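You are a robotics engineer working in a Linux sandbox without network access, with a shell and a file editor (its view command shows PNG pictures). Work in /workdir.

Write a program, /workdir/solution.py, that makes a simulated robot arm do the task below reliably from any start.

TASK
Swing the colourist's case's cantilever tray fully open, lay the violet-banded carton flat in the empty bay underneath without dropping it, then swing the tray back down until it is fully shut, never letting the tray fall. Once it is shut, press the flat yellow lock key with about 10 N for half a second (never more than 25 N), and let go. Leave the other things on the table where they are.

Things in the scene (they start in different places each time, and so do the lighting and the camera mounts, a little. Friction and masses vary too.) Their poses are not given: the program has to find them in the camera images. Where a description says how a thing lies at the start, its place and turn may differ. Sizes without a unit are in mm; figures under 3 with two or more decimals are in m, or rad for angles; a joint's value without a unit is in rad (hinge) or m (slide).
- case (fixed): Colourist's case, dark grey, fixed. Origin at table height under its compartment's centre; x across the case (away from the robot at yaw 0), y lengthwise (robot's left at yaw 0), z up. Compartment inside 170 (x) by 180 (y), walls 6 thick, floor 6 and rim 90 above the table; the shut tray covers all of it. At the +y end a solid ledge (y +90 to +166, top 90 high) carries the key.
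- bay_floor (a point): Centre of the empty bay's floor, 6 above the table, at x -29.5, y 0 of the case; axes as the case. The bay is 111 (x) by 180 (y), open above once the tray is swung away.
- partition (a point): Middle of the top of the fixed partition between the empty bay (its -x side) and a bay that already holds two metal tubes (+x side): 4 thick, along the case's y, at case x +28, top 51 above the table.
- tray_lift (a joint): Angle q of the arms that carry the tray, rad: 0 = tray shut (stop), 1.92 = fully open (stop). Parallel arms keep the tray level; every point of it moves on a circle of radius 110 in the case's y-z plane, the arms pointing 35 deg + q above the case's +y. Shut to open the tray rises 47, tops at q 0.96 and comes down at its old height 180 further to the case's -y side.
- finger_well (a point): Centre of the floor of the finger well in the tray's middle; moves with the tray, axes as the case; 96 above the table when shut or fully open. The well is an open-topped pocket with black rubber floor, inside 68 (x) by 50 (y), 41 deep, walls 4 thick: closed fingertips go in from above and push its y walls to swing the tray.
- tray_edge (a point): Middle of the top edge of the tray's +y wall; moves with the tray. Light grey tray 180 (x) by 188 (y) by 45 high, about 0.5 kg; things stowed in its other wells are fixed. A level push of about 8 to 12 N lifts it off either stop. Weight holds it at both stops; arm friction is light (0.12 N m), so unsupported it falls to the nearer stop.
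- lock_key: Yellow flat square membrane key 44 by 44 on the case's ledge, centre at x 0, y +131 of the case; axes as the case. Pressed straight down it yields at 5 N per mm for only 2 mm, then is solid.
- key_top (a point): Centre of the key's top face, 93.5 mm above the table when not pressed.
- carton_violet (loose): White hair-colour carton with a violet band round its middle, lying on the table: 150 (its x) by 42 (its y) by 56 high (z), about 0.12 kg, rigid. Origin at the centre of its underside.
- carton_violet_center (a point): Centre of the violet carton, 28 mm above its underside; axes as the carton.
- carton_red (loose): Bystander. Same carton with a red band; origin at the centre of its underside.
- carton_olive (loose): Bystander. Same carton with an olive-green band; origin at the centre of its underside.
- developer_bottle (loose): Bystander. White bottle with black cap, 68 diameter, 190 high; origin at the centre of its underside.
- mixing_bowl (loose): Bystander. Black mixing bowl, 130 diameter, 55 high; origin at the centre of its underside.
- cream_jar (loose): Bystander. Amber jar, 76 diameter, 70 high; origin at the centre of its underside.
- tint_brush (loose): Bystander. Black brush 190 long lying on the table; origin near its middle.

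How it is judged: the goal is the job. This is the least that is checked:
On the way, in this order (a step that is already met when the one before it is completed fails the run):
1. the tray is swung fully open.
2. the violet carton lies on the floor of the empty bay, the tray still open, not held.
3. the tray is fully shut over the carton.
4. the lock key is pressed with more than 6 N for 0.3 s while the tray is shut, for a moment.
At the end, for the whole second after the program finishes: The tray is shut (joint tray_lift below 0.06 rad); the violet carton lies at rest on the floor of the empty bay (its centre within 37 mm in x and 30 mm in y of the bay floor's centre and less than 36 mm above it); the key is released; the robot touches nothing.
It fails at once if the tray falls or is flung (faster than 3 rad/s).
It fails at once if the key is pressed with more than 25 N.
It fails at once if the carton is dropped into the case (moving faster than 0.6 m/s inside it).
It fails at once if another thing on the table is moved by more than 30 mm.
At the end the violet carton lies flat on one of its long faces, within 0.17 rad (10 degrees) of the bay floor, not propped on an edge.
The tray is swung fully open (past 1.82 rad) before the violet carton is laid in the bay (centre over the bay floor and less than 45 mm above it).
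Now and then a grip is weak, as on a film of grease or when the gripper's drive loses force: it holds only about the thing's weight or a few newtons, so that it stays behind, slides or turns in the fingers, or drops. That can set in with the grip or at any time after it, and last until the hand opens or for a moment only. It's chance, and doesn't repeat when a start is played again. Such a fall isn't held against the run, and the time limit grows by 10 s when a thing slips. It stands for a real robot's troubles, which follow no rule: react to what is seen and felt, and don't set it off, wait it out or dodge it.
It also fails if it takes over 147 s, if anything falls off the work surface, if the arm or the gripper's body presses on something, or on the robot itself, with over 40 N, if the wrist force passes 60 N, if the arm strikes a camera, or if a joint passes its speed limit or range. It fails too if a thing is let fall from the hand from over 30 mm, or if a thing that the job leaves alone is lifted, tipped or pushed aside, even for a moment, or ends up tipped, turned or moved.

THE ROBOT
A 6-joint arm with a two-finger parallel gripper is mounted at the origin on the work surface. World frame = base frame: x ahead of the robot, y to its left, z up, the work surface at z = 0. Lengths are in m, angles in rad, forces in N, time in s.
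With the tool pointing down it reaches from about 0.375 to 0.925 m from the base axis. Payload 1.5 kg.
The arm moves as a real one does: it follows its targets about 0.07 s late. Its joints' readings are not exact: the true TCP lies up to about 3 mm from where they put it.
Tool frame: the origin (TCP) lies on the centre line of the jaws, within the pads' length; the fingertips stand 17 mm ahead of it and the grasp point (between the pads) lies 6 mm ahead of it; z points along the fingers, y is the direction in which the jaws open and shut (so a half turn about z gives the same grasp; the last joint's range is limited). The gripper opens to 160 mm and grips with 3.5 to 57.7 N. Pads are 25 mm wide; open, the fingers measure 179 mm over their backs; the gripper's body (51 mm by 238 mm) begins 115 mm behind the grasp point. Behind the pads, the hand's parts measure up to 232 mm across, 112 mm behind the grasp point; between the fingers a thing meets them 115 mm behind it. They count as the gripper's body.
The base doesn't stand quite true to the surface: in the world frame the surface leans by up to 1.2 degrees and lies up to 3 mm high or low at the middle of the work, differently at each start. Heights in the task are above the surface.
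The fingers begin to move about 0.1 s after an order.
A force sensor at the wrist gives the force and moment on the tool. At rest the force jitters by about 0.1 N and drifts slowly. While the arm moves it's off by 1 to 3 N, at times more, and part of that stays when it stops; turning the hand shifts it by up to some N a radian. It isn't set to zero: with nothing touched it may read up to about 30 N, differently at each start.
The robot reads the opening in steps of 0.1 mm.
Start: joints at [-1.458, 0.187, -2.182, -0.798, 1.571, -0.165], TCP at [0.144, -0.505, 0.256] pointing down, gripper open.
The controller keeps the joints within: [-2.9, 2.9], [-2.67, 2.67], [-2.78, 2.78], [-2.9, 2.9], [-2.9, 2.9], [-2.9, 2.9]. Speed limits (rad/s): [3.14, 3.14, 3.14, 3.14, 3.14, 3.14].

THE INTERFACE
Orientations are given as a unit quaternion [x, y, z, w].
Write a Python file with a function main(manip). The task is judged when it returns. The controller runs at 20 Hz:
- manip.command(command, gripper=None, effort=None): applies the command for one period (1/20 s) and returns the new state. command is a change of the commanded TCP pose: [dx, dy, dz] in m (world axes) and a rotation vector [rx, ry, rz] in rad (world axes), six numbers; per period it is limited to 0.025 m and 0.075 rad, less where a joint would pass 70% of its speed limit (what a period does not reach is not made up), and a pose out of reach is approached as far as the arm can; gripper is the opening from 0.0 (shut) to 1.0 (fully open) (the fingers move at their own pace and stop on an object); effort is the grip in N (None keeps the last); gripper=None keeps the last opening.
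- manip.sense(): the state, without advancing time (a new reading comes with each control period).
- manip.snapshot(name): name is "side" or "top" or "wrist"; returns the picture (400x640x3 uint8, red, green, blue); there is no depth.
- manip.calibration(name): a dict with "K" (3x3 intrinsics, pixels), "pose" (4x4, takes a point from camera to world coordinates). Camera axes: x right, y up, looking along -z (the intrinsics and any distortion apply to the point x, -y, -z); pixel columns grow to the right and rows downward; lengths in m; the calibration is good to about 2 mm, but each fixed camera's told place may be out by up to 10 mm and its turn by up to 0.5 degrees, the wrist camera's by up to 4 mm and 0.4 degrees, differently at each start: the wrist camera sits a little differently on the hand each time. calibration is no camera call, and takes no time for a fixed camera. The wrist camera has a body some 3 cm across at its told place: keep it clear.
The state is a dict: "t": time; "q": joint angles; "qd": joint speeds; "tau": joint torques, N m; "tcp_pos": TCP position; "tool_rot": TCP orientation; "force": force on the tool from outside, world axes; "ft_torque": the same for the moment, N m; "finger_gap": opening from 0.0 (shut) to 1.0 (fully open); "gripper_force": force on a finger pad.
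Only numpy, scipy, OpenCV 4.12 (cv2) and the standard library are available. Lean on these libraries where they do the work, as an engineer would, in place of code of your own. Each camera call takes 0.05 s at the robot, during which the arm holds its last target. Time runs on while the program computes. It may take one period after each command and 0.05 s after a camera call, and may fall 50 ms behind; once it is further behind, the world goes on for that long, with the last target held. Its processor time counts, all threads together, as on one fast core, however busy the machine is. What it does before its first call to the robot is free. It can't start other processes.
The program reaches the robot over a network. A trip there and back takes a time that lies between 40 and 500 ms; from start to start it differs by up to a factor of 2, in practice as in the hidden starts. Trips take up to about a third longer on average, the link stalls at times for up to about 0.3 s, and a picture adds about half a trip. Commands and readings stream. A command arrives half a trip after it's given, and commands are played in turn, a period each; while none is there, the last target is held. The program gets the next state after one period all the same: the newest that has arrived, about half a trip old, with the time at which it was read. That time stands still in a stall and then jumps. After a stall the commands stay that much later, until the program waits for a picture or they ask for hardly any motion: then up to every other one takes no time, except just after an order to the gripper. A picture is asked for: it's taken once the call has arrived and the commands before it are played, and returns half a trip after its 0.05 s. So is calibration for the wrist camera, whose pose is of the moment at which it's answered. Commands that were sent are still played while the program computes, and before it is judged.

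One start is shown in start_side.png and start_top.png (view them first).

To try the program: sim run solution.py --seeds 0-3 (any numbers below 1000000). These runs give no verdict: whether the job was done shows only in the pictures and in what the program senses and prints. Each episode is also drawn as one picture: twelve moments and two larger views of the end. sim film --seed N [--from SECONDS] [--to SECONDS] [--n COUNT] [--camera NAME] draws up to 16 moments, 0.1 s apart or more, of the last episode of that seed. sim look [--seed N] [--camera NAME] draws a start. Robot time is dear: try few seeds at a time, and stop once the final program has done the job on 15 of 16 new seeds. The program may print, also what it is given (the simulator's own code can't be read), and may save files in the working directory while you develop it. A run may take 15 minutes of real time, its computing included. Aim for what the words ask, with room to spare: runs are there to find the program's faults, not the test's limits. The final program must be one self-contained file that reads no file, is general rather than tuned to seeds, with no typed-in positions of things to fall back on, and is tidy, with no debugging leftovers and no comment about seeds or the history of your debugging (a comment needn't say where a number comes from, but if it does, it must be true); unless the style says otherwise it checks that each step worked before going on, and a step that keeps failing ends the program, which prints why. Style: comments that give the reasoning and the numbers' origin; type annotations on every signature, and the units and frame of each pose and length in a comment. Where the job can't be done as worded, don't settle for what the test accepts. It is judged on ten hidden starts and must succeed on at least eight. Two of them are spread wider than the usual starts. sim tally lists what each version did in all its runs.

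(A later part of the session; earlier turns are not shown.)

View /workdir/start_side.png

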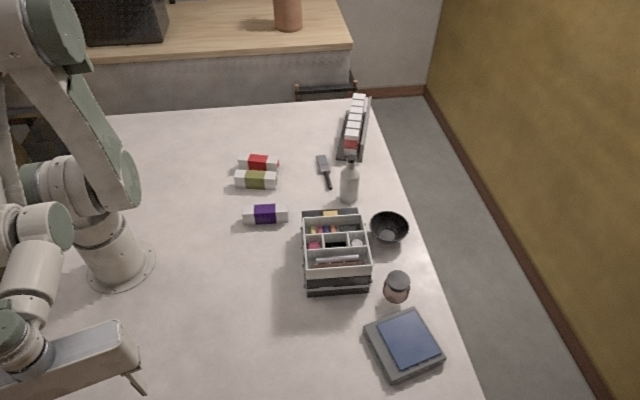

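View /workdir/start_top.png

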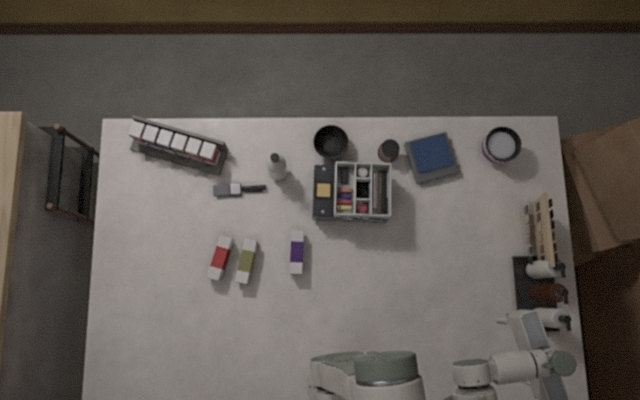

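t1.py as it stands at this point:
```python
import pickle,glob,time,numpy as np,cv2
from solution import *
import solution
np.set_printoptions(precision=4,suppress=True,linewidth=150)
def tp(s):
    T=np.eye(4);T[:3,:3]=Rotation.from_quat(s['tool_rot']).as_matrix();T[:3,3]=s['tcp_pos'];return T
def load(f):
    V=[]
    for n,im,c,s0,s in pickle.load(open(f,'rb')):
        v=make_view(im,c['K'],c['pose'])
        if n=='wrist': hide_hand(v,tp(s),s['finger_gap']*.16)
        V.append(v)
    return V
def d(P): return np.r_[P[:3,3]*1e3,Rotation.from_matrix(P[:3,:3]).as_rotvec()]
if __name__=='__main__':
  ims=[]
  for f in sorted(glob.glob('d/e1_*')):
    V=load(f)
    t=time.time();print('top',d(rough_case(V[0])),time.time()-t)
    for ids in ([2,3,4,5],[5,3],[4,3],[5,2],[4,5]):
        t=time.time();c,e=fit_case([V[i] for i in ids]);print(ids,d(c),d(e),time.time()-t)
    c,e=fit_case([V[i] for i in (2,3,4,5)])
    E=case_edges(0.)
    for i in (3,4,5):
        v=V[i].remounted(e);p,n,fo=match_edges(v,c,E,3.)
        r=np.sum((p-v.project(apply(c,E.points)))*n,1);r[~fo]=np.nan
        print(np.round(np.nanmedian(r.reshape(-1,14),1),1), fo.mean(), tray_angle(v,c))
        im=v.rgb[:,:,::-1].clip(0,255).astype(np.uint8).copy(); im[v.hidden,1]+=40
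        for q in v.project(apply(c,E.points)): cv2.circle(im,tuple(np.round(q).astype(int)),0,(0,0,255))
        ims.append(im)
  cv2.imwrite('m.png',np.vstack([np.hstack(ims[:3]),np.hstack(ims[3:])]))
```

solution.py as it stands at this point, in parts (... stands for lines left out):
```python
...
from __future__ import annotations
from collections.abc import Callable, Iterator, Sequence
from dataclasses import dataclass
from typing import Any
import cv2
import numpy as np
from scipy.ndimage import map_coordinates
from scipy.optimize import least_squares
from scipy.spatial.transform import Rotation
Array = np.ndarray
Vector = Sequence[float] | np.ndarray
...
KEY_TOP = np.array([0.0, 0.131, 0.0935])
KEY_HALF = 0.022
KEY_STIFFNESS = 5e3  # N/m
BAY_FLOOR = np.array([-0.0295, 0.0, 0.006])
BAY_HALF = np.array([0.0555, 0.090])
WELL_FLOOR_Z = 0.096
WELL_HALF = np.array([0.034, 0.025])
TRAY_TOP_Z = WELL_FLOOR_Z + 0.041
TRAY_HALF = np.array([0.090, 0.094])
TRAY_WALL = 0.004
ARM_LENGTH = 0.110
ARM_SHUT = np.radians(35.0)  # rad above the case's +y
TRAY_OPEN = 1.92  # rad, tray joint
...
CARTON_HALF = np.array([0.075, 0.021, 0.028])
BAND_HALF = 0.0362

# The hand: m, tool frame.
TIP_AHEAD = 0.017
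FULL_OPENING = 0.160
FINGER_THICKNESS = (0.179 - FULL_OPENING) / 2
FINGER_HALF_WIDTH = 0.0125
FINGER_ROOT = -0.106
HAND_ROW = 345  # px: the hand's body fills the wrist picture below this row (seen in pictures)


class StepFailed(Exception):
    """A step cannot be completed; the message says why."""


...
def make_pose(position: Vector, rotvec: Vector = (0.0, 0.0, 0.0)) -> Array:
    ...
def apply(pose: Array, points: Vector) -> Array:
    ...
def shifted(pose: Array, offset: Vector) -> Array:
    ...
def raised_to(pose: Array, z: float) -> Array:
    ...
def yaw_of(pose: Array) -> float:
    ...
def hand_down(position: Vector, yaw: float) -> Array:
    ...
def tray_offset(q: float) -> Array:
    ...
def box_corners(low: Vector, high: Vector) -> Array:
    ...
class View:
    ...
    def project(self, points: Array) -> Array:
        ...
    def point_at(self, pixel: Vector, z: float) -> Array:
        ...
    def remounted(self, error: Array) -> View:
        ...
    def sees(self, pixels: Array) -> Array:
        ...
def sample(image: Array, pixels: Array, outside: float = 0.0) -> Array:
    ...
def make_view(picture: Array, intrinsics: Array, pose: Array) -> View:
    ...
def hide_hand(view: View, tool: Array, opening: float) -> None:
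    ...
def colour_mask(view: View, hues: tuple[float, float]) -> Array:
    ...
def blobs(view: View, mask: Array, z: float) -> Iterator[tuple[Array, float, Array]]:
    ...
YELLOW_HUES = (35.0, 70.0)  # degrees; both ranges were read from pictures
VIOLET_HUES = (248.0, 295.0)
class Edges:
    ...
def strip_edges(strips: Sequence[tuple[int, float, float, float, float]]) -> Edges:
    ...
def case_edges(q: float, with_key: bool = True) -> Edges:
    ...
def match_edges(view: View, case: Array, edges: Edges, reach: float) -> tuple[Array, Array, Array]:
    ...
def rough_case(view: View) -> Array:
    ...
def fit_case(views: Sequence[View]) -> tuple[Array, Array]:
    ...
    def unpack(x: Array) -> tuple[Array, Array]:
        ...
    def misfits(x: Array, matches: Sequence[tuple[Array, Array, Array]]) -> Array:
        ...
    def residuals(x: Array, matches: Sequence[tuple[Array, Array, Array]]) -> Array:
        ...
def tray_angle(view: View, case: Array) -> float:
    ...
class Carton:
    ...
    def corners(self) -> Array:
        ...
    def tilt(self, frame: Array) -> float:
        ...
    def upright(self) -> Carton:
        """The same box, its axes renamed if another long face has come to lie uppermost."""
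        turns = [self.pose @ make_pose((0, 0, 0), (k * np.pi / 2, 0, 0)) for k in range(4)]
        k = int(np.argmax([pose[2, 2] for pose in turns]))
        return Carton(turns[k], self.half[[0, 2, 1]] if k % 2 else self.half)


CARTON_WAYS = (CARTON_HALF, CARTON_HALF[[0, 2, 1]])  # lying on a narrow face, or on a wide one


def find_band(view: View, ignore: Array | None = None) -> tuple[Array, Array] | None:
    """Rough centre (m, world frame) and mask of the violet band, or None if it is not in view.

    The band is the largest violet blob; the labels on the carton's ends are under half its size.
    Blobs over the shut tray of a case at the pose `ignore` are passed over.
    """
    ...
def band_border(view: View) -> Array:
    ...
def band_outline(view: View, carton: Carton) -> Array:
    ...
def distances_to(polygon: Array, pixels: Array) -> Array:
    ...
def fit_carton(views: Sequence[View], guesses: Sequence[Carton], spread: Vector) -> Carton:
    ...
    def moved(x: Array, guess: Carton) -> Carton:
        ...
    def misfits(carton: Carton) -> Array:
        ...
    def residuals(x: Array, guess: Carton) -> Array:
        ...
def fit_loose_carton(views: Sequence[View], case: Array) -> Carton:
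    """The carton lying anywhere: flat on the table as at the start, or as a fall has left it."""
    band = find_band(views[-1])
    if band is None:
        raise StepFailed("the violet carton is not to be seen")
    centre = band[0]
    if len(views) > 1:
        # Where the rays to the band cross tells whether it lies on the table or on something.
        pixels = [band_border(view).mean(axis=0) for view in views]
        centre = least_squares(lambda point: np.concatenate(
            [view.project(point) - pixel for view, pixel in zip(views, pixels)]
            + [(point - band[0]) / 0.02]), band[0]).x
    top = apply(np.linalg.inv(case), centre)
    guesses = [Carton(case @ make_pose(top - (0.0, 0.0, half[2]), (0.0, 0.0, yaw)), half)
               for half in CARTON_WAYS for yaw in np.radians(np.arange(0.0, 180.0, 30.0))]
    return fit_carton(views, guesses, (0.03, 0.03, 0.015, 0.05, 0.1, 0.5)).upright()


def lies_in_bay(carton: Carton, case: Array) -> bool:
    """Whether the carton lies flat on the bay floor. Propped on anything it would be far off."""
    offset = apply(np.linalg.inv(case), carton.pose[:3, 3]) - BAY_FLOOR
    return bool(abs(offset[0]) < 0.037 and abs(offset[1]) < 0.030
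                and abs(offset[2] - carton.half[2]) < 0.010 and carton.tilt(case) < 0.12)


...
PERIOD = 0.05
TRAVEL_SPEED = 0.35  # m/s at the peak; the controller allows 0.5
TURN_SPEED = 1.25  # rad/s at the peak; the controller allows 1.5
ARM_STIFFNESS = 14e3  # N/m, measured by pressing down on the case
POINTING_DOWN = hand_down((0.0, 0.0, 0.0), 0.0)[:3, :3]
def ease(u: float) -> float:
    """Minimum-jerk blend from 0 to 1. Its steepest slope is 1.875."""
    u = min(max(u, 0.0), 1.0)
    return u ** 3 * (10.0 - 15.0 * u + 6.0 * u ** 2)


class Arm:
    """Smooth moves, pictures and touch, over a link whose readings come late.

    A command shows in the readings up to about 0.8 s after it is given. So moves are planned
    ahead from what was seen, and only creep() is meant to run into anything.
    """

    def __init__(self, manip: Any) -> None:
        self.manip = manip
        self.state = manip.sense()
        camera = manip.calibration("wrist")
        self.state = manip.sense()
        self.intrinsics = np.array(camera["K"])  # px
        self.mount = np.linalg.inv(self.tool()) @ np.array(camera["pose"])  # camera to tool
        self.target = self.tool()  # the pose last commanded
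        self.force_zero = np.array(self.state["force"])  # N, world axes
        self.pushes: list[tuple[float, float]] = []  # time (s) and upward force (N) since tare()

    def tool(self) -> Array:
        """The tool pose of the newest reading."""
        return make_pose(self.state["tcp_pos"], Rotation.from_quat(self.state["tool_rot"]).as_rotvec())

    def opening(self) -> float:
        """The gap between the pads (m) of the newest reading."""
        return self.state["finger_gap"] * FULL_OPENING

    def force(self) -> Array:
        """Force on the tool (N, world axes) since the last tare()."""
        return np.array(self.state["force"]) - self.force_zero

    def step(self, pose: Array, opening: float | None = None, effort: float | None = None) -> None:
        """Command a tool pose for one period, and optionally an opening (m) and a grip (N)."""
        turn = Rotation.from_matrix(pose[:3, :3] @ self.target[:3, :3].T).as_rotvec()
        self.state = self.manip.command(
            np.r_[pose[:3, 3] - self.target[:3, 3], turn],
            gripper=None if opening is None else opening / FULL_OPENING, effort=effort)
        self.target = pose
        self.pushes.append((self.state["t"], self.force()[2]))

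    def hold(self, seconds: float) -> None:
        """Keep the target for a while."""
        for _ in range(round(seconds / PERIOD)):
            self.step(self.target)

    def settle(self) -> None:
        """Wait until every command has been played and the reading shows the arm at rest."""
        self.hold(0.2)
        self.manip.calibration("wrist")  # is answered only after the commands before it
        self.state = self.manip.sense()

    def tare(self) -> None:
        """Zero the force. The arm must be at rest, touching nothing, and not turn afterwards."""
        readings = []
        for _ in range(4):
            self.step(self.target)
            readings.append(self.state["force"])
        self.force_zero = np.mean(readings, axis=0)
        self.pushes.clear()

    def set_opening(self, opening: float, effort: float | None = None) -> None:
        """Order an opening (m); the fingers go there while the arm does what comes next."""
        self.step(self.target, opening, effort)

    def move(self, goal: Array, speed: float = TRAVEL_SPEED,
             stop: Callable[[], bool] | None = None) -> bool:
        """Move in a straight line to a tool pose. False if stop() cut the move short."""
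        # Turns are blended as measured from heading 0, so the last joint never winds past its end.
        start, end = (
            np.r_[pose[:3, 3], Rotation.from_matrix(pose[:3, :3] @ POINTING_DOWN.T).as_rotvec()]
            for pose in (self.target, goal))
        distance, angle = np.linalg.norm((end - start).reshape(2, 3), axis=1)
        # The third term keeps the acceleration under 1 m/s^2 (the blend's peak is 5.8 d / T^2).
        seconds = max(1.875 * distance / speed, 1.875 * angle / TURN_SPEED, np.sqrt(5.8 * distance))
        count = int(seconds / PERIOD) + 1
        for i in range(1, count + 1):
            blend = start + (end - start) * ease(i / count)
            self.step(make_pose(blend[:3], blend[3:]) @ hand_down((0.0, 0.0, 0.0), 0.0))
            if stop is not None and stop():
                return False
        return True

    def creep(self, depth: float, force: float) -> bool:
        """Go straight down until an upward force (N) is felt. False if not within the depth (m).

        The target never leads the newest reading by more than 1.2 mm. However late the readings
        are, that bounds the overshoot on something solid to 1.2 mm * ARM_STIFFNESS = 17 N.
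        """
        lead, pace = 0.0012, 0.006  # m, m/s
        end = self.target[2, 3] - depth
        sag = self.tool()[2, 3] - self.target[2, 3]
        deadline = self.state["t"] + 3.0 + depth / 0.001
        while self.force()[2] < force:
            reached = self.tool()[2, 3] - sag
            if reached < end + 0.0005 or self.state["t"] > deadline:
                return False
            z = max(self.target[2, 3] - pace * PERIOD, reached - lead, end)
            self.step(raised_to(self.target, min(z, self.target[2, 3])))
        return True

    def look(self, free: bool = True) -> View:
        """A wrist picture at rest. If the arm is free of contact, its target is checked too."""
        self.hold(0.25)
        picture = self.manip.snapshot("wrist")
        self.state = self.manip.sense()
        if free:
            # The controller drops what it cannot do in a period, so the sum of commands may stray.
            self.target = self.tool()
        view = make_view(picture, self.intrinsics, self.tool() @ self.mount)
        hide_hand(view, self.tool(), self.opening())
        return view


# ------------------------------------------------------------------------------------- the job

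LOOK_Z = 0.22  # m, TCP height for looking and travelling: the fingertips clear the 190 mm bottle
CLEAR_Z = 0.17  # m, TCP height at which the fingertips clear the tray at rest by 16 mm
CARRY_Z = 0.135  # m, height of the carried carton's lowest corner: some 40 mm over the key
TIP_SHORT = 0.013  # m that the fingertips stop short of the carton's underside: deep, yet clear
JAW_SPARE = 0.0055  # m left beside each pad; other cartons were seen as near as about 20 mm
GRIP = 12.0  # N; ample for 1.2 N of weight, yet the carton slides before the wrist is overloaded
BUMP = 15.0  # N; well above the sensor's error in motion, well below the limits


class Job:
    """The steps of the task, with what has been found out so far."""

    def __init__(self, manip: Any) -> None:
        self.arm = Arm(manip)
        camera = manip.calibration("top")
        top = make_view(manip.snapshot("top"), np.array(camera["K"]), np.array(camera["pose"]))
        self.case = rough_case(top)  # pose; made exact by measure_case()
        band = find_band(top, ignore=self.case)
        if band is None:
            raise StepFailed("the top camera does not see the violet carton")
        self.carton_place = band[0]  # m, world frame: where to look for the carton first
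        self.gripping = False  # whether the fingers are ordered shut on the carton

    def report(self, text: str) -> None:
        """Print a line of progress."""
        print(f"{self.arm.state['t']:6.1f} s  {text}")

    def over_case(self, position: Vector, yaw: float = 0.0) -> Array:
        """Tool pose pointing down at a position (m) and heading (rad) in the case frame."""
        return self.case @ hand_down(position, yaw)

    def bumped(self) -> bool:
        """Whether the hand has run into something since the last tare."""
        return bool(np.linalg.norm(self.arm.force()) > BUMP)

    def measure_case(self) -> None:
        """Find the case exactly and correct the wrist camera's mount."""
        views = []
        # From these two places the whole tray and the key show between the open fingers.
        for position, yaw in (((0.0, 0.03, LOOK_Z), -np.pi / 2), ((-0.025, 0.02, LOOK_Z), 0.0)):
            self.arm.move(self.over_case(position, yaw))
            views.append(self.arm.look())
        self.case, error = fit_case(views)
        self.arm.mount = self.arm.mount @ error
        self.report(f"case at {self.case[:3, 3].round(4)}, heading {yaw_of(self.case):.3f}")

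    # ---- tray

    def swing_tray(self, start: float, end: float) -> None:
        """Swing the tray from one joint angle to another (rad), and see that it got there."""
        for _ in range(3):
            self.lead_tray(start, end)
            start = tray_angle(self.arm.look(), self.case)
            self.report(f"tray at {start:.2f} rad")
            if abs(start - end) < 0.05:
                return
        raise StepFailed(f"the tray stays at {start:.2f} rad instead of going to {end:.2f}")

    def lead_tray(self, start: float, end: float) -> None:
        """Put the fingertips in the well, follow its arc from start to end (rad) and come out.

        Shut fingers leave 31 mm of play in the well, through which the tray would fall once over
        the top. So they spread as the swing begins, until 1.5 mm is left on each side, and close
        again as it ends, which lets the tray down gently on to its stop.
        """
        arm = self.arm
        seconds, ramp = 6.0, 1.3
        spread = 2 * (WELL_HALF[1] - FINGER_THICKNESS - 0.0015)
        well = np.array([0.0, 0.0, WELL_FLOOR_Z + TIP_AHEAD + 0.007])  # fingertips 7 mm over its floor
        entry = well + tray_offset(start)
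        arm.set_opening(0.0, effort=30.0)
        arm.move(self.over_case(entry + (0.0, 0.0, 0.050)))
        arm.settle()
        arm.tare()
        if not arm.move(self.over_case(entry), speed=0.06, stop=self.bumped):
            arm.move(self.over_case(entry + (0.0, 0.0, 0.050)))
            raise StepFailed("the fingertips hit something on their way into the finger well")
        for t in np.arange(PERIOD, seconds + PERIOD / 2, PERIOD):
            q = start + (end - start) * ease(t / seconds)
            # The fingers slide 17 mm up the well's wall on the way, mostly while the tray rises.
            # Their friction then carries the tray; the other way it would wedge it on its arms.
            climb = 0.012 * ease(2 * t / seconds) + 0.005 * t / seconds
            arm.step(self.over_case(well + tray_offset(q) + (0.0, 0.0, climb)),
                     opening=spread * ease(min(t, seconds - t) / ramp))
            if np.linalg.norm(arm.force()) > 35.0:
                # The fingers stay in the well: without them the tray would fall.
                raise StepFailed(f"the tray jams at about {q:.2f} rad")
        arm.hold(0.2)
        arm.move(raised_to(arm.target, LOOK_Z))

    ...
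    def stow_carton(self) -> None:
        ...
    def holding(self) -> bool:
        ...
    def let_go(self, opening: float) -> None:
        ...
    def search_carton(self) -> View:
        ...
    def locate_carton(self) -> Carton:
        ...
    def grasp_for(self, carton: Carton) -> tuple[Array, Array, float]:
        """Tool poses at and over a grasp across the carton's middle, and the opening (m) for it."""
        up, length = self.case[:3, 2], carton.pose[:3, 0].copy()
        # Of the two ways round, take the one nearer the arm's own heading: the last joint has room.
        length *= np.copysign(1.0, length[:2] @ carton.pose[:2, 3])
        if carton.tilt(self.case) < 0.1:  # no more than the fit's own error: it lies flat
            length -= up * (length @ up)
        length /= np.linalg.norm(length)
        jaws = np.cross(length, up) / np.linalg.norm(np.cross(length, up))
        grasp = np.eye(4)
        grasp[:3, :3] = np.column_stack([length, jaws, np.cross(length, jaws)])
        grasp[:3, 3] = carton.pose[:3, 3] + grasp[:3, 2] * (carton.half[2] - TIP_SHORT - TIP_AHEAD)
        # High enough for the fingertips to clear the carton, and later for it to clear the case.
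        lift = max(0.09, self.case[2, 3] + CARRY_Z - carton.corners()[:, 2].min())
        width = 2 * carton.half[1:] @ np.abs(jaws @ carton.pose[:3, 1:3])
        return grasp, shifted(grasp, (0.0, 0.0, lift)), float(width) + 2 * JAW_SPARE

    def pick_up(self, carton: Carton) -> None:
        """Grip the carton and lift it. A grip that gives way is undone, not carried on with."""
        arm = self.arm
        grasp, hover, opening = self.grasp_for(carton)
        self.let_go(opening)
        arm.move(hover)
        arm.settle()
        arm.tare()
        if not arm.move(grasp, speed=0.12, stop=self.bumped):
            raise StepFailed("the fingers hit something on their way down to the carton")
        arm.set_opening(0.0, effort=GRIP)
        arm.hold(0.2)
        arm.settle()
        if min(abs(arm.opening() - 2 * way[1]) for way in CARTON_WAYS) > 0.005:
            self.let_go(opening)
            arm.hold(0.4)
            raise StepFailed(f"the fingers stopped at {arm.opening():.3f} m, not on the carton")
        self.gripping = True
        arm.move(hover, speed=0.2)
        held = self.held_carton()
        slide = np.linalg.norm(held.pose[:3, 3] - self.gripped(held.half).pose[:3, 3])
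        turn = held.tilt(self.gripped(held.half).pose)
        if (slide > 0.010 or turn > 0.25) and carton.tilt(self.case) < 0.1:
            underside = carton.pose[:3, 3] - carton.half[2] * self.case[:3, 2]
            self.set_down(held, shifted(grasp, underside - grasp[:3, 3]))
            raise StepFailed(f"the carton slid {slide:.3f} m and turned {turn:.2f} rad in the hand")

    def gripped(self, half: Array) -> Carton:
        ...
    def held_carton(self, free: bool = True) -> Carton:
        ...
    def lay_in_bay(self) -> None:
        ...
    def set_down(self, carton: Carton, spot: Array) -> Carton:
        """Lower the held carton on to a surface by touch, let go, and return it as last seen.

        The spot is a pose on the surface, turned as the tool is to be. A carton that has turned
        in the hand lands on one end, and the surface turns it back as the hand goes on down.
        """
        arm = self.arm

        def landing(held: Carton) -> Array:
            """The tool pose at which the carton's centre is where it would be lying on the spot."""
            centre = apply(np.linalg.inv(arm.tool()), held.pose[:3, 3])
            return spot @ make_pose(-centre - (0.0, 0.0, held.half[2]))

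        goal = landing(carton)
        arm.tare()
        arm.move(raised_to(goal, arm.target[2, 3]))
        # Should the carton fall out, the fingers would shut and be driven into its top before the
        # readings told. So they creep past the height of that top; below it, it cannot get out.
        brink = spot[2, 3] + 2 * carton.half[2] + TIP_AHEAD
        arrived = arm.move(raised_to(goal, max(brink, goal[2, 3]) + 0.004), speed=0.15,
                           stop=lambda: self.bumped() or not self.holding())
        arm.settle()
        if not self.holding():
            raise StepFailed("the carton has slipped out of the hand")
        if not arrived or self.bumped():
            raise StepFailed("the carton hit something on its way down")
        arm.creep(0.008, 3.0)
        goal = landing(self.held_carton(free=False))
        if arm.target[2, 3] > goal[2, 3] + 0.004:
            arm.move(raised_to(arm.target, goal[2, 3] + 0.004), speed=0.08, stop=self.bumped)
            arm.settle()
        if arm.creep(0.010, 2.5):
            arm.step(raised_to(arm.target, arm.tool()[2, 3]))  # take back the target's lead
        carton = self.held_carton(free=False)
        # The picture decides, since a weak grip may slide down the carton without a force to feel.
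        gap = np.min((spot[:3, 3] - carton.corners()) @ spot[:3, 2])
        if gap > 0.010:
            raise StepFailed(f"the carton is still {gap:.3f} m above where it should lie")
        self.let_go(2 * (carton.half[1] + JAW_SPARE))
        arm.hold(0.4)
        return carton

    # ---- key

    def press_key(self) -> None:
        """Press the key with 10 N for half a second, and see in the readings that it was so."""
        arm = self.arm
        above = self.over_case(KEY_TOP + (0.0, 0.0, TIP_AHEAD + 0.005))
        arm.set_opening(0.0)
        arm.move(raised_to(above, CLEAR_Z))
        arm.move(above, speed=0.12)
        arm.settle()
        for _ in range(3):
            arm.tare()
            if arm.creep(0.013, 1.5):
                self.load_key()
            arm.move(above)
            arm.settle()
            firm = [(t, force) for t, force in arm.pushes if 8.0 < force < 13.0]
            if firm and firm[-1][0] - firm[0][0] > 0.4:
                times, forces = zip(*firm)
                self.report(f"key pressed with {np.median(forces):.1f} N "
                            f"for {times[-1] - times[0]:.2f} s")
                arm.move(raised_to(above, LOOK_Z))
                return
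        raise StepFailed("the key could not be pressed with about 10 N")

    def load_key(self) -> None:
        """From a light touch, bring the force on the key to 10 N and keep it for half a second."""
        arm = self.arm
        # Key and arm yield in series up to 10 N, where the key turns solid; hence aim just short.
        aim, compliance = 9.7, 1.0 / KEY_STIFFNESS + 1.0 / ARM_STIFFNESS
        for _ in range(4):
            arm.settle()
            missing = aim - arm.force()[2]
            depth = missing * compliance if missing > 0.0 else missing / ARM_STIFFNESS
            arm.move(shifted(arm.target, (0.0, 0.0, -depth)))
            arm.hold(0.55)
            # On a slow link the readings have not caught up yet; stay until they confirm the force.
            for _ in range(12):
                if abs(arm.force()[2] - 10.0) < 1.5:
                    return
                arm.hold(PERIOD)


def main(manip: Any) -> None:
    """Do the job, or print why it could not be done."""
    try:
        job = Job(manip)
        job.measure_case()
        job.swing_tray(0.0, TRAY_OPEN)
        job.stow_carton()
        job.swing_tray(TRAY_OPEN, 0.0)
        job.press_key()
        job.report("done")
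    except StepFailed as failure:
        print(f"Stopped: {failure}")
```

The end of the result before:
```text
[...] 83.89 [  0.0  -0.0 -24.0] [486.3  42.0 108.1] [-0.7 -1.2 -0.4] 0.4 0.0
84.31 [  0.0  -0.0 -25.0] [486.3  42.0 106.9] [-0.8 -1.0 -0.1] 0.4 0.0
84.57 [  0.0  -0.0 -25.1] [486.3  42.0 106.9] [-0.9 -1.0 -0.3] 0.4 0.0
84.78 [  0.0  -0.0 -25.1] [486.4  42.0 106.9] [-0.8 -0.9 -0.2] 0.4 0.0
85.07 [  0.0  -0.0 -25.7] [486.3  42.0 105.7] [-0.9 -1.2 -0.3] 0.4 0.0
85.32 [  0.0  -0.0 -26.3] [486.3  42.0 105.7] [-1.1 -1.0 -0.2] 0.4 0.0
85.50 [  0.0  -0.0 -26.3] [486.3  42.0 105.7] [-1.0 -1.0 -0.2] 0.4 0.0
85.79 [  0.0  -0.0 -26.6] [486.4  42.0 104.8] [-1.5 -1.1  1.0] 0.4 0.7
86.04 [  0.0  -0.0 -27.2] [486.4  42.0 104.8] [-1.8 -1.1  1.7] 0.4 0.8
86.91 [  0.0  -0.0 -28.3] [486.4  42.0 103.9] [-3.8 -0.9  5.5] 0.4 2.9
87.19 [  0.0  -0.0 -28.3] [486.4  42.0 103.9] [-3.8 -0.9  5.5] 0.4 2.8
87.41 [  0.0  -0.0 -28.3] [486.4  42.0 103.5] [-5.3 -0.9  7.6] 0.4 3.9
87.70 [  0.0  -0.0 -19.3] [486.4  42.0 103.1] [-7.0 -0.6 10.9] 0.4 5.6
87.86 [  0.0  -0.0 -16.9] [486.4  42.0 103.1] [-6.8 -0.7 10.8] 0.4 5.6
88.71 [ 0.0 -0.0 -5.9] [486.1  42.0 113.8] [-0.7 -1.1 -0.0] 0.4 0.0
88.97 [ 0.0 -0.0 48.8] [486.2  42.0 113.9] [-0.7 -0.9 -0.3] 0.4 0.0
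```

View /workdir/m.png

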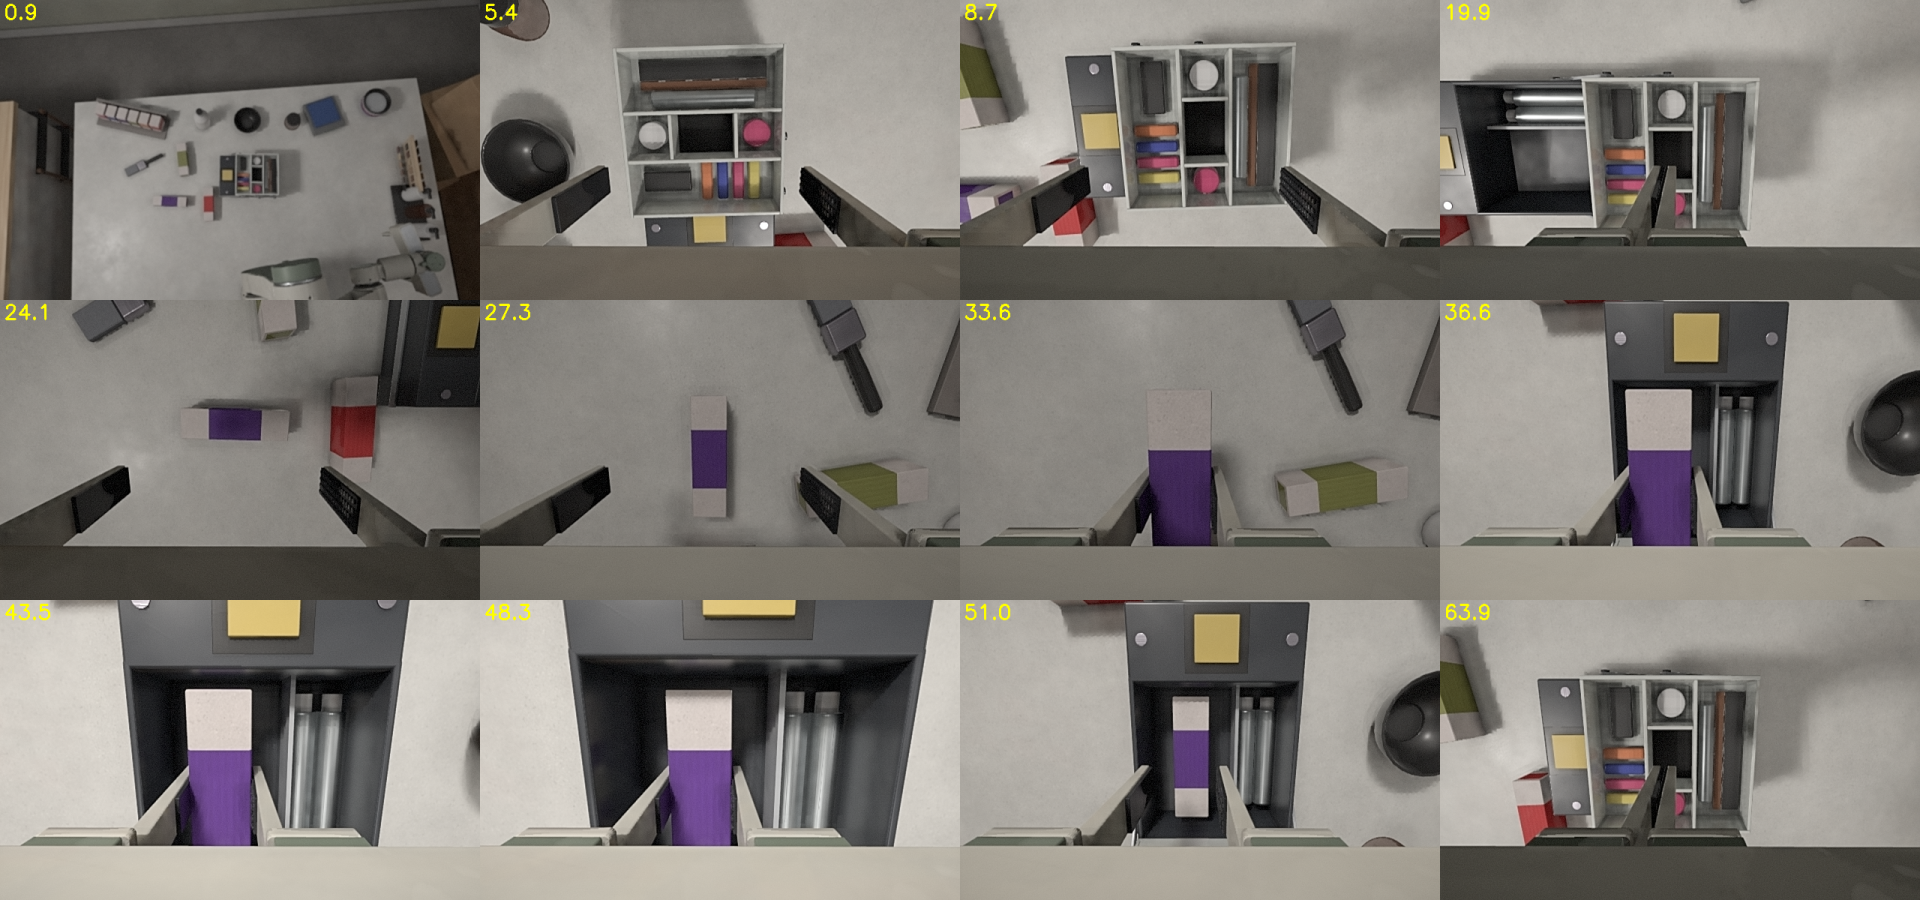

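```bash
cd /workdir; python3 - <<'E'
s=open('solution.py').read()
def rep(a,b):
    global s
    assert s.count(a)==1,(s.count(a),a); s=s.replace(a,b)
def span(a,b,new):
    global s
    i=s.index(a);j=s.index(b,i);s=s[:i]+new+s[j:]
rep("HAND_ROW = 345  # px: the hand's body fills the wrist picture below this row (seen in pictures)",
    "# px: the hand's body fills the wrist picture from row 328 to 352 on, as seen with several mounts.\nHAND_ROW = 314")
span('    def creep(','        end = self.target','''    def creep(self, depth: float, force: float, lead: float = 0.0015) -> bool:
        """Go straight down until an upward force (N) is felt. False if not within the depth (m).

        The target stays within the lead (m) of the newest reading. However late the readings are,
        that bounds the overshoot on something solid: 1.5 mm times ARM_STIFFNESS is 21 N.
        """
        pace = 0.006  # m/s
''')
rep('''        self.manip.calibration("wrist")  # is answered only after the commands before it
        self.state = self.manip.sense()
''','''        asked = self.state["t"]
        self.manip.calibration("wrist")  # is answered only after the commands before it
        self.state = self.manip.sense()
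        self.trips.append(self.state["t"] - asked)
''')
rep('''since tare()
''','''since tare()
        self.trips: list[float] = []  # s that the link took there and back
''')
rep('''    def look(''','''    def ease_off(self) -> None:
        """After a creep() into contact, take back the target's lead and so most of the force."""
        self.step(raised_to(self.target, self.tool()[2, 3]))

    def look(''')
rep("            arm.step(raised_to(arm.target, arm.tool()[2, 3]))  # take back the target's lead\n","            arm.ease_off()\n")
# flat refit
rep('''    return fit_carton(views, guesses, (0.03, 0.03, 0.015, 0.05, 0.1, 0.5)).upright()
''','''    carton = fit_carton(views, guesses, (0.03, 0.03, 0.015, 0.05, 0.1, 0.5)).upright()
    if carton.tilt(case) > LEVEL:
        return carton
    # It lies flat, perhaps on the table itself. Fitting again with that known is more exact.
    local = np.linalg.inv(case) @ carton.pose
    on_table = abs(local[2, 3] - carton.half[2]) < 0.012 and not lies_in_bay(carton, case)
    if on_table:
        local[2, 3] = carton.half[2]
    flat = Carton(case @ make_pose(local[:3, 3], (0.0, 0.0, yaw_of(local))), carton.half)
    return fit_carton(views, [flat], (0.01, 0.01, 0.0005 if on_table else 0.01, 0.002, 0.002, 0.1))
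''')
rep("or on a wide one\n","or on a wide one\nLEVEL = 0.15  # rad; free fits of a carton lying flat were seen to be tilted by up to 0.08\n")
rep("carton.tilt(case) < 0.12)","carton.tilt(case) < LEVEL)")
rep('''        if carton.tilt(self.case) < 0.1:  # no more than the fit's own error: it lies flat
            length -= up * (length @ up)
        length /= np.linalg.norm(length)
''','')
rep("and carton.tilt(self.case) < 0.1:","and carton.tilt(self.case) < LEVEL:")
rep("up, length = self.case[:3, 2], carton.pose[:3, 0].copy()","up, length = self.case[:3, 2], carton.pose[:3, 0]")
rep("length *= np.copysign","length = length * np.copysign")
# well entry and height touch
rep('''    # ---- tray

''','''    def feel_height(self) -> None:
        """Touch the floor of the finger well and correct the heights that the camera gave.

        Turning the hand reveals nothing of a mounting error along the fingers; a touch does.
        """
        arm = self.arm
        self.enter_well(0.0)
        arm.settle()
        if not arm.creep(2 * WELL_SPARE, 2.0):
            raise StepFailed("the floor of the finger well was not felt")
        error = apply(np.linalg.inv(self.case), arm.tool()[:3, 3])[2] - TIP_AHEAD - WELL_FLOOR_Z
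        self.case = self.case @ make_pose((0.0, 0.0, error))
        arm.mount = shifted(arm.mount, (0.0, 0.0, -error))
        arm.move(self.in_well(0.0))
        self.report(f"heights corrected by {error:+.4f} m")

    # ---- tray

    def in_well(self, q: float, rise: float = 0.0) -> Array:
        """Tool pose in the finger well at the tray's joint angle q (rad), plus a rise (m)."""
        return self.over_case(tray_offset(q) + (0.0, 0.0, WELL_FLOOR_Z + TIP_AHEAD + WELL_SPARE + rise))

    def enter_well(self, q: float) -> None:
        """Put the shut fingertips into the finger well, the tray being at the angle q (rad)."""
        arm = self.arm
        over = self.in_well(q, rise=0.050)
        arm.set_opening(0.0, effort=30.0)  # firm enough not to yield to the tray's 12 N
        arm.move(over)
        arm.settle()
        arm.tare()
        if not arm.move(self.in_well(q), speed=0.06, stop=self.bumped):
            arm.move(over)
            raise StepFailed("the fingertips hit something on their way into the finger well")

''')
span('    def swing_tray','    def lead_tray','''    def swing_tray(self, start: float, end: float) -> None:
        """With the fingertips in the well, swing the tray between two angles (rad) and check it."""
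        for attempt in range(3):
            if attempt:
                self.enter_well(start)
            self.lead_tray(start, end)
            start = tray_angle(self.arm.look(), self.case)
            self.report(f"tray at {start:.2f} rad")
            if abs(start - end) < 0.05:
                return
        raise StepFailed(f"the tray stays at {start:.2f} rad instead of going to {end:.2f}")

''')
rep("Put the fingertips in the well, follow its arc from start to end (rad) and come out.","Follow the finger well's arc from start to end (rad), then come out of it.")
span("        well = np.array([0.0, 0.0, WELL_FLOOR_Z","        for t in np.arange(PERIOD","")
rep('''            arm.step(self.over_case(well + tray_offset(q) + (0.0, 0.0, climb)),
                     opening=spread * ease(min(t, seconds - t) / ramp))
''','''            arm.step(self.in_well(q, climb), opening=spread * ease(min(t, seconds - t) / ramp))
''')
rep("CARRY_Z = 0.135","WELL_SPARE = 0.007  # m between fingertips and well floor; the camera's heights may be 4 mm out\nCARRY_Z = 0.135")
rep('''        job.swing_tray(0.0, TRAY_OPEN)
        job.stow_carton()
''','''        job.feel_height()
        job.swing_tray(0.0, TRAY_OPEN)
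        job.stow_carton()
        job.enter_well(TRAY_OPEN)
''')
rep("max(brink, goal[2, 3]) + 0.004)","max(brink, goal[2, 3]) + 0.003)")
rep("arm.creep(0.008, 3.0)","arm.creep(0.006, 3.0)")
span("    def press_key","def main(",'''    def press_key(self) -> None:
        """Press the key with 10 N for half a second, and see in the readings that it was so."""
        arm = self.arm
        above = self.over_case(KEY_TOP + (0.0, 0.0, TIP_AHEAD + 0.003))
        arm.move(raised_to(above, CLEAR_Z))
        arm.settle()
        arm.tare()
        arm.move(above, speed=0.12)
        for _ in range(3):
            arm.settle()
            arm.pushes.clear()
            if arm.creep(0.008, 1.5, lead=0.001):
                self.load_key()
            arm.move(shifted(above, (0.0, 0.0, 0.003)))
            arm.hold(1.2)  # until the readings of the whole press have come in
            firm = np.array([push for push in arm.pushes if 7.5 < push[1] < 14.0]).reshape(-1, 2)
            seconds = np.ptp(firm[:, 0]) if len(firm) else 0.0
            if seconds > 0.4:
                self.report(f"key pressed with {np.median(firm[:, 1]):.1f} N for {seconds:.2f} s")
                arm.move(raised_to(above, LOOK_Z))
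                return
        arm.move(raised_to(above, LOOK_Z))
        raise StepFailed("the key could not be pressed with about 10 N")

    def load_key(self) -> None:
        """From a light touch, bring the force on the key to 10 N and keep it for half a second."""
        arm = self.arm
        # Key and arm yield in series up to 10 N, where the key turns solid; hence aim just short.
        aim, compliance = 9.4, 1.0 / KEY_STIFFNESS + 1.0 / ARM_STIFFNESS  # N, m/N
        for _ in range(4):
            arm.settle()
            missing = aim - arm.force()[2]
            depth = missing * compliance if missing > 0.0 else missing / ARM_STIFFNESS
            arm.move(shifted(arm.target, (0.0, 0.0, -depth)))
            deadline = arm.state["t"] + 1.5
            while arm.state["t"] < deadline:
                arm.hold(PERIOD)
                if 8.0 < arm.force()[2] < 13.0:
                    # The news of this force and the order to let go together take one trip.
                    arm.hold(max(0.5 - float(np.median(arm.trips)), PERIOD))
                    return


''')
open('solution.py','w').write(s)
E
cat > rp.py <<'E'
import pickle,sys,glob,numpy as np
from t1 import *
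def views(f):
    log,pics=pickle.load(open(f,'rb'))
    cal=pics[0]; mount=np.linalg.inv(tp(cal[3]))@cal[2]['pose']
    P=[p for p in pics if p[0]=='pic' and p[1]=='wrist']
    def mk(p,m):
        v=make_view(p[2],cal[2]['K'],tp(p[3])@m);hide_hand(v,tp(p[3]),p[3]['finger_gap']*.16);return v
    c,e=fit_case([mk(p,mount) for p in P[:2]])
    return c,e,[mk(p,mount@e) for p in P],P
if __name__=='__main__':
  for f in glob.glob('d/r_*'):
    c,e,V,P=views(f)
    print(f,d(c),d(e))
    print('  tray',[round(tray_angle(V[i],c),3) for i in (0,1,2,-1)], 'carton',d(np.linalg.inv(c)@fit_loose_carton(V[3:5],c).pose))
E
python3 rp.py
```

```text
d/r_2966.pk [516.1424  -6.3273  -2.5743   0.0185  -0.0036  -0.0787] [-1.3994 -2.8095  0.0395  0.0004  0.0035  0.0006]
  tray [-0.01, 0.0, 1.925, 0.0] carton [-114.0317  392.9257   28.1948    0.001     0.0004    1.5444]
d/r_5848.pk [474.6552 -87.6799  -3.0327   0.0044  -0.0179  -0.1019] [-1.3238  0.1209  0.7969  0.0007 -0.0012 -0.0006]
  tray [-0.005, -0.01, 1.925, -0.01] carton [-117.551   483.9098   28.8983    0.0003    0.0001    1.1921]
d/r_475.pk [520.992  -83.5805  -2.8141   0.014   -0.0068  -0.1564] [-1.0883  2.1467  1.1745  0.003   0.0044  0.0007]
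  tray [-0.01, 0.0, 1.94, 0.0] carton [-30.5397 429.7516  27.9818  -0.0008  -0.0017   2.052 ]
d/r_6786.pk [653.3815  -8.8118   3.7899   0.0053   0.0111  -0.0453] [-5.1378  4.1983 -0.0935  0.003   0.0041 -0.0003]
  tray [-0.005, 0.0, 1.93, 0.0] carton [-136.2858  283.7681   27.6881    0.0002   -0.        1.8554]
d/r_14606.pk [ 559.4314 -141.6804    1.3279   -0.0031    0.0058   -0.1534] [-0.1468 -0.6049 -0.4681  0.0014  0.0027  0.0006]
  tray [0.0, 0.0, 1.945, 0.005] carton [-86.4307 413.895   28.642    0.0009   0.0007   1.3386]
```

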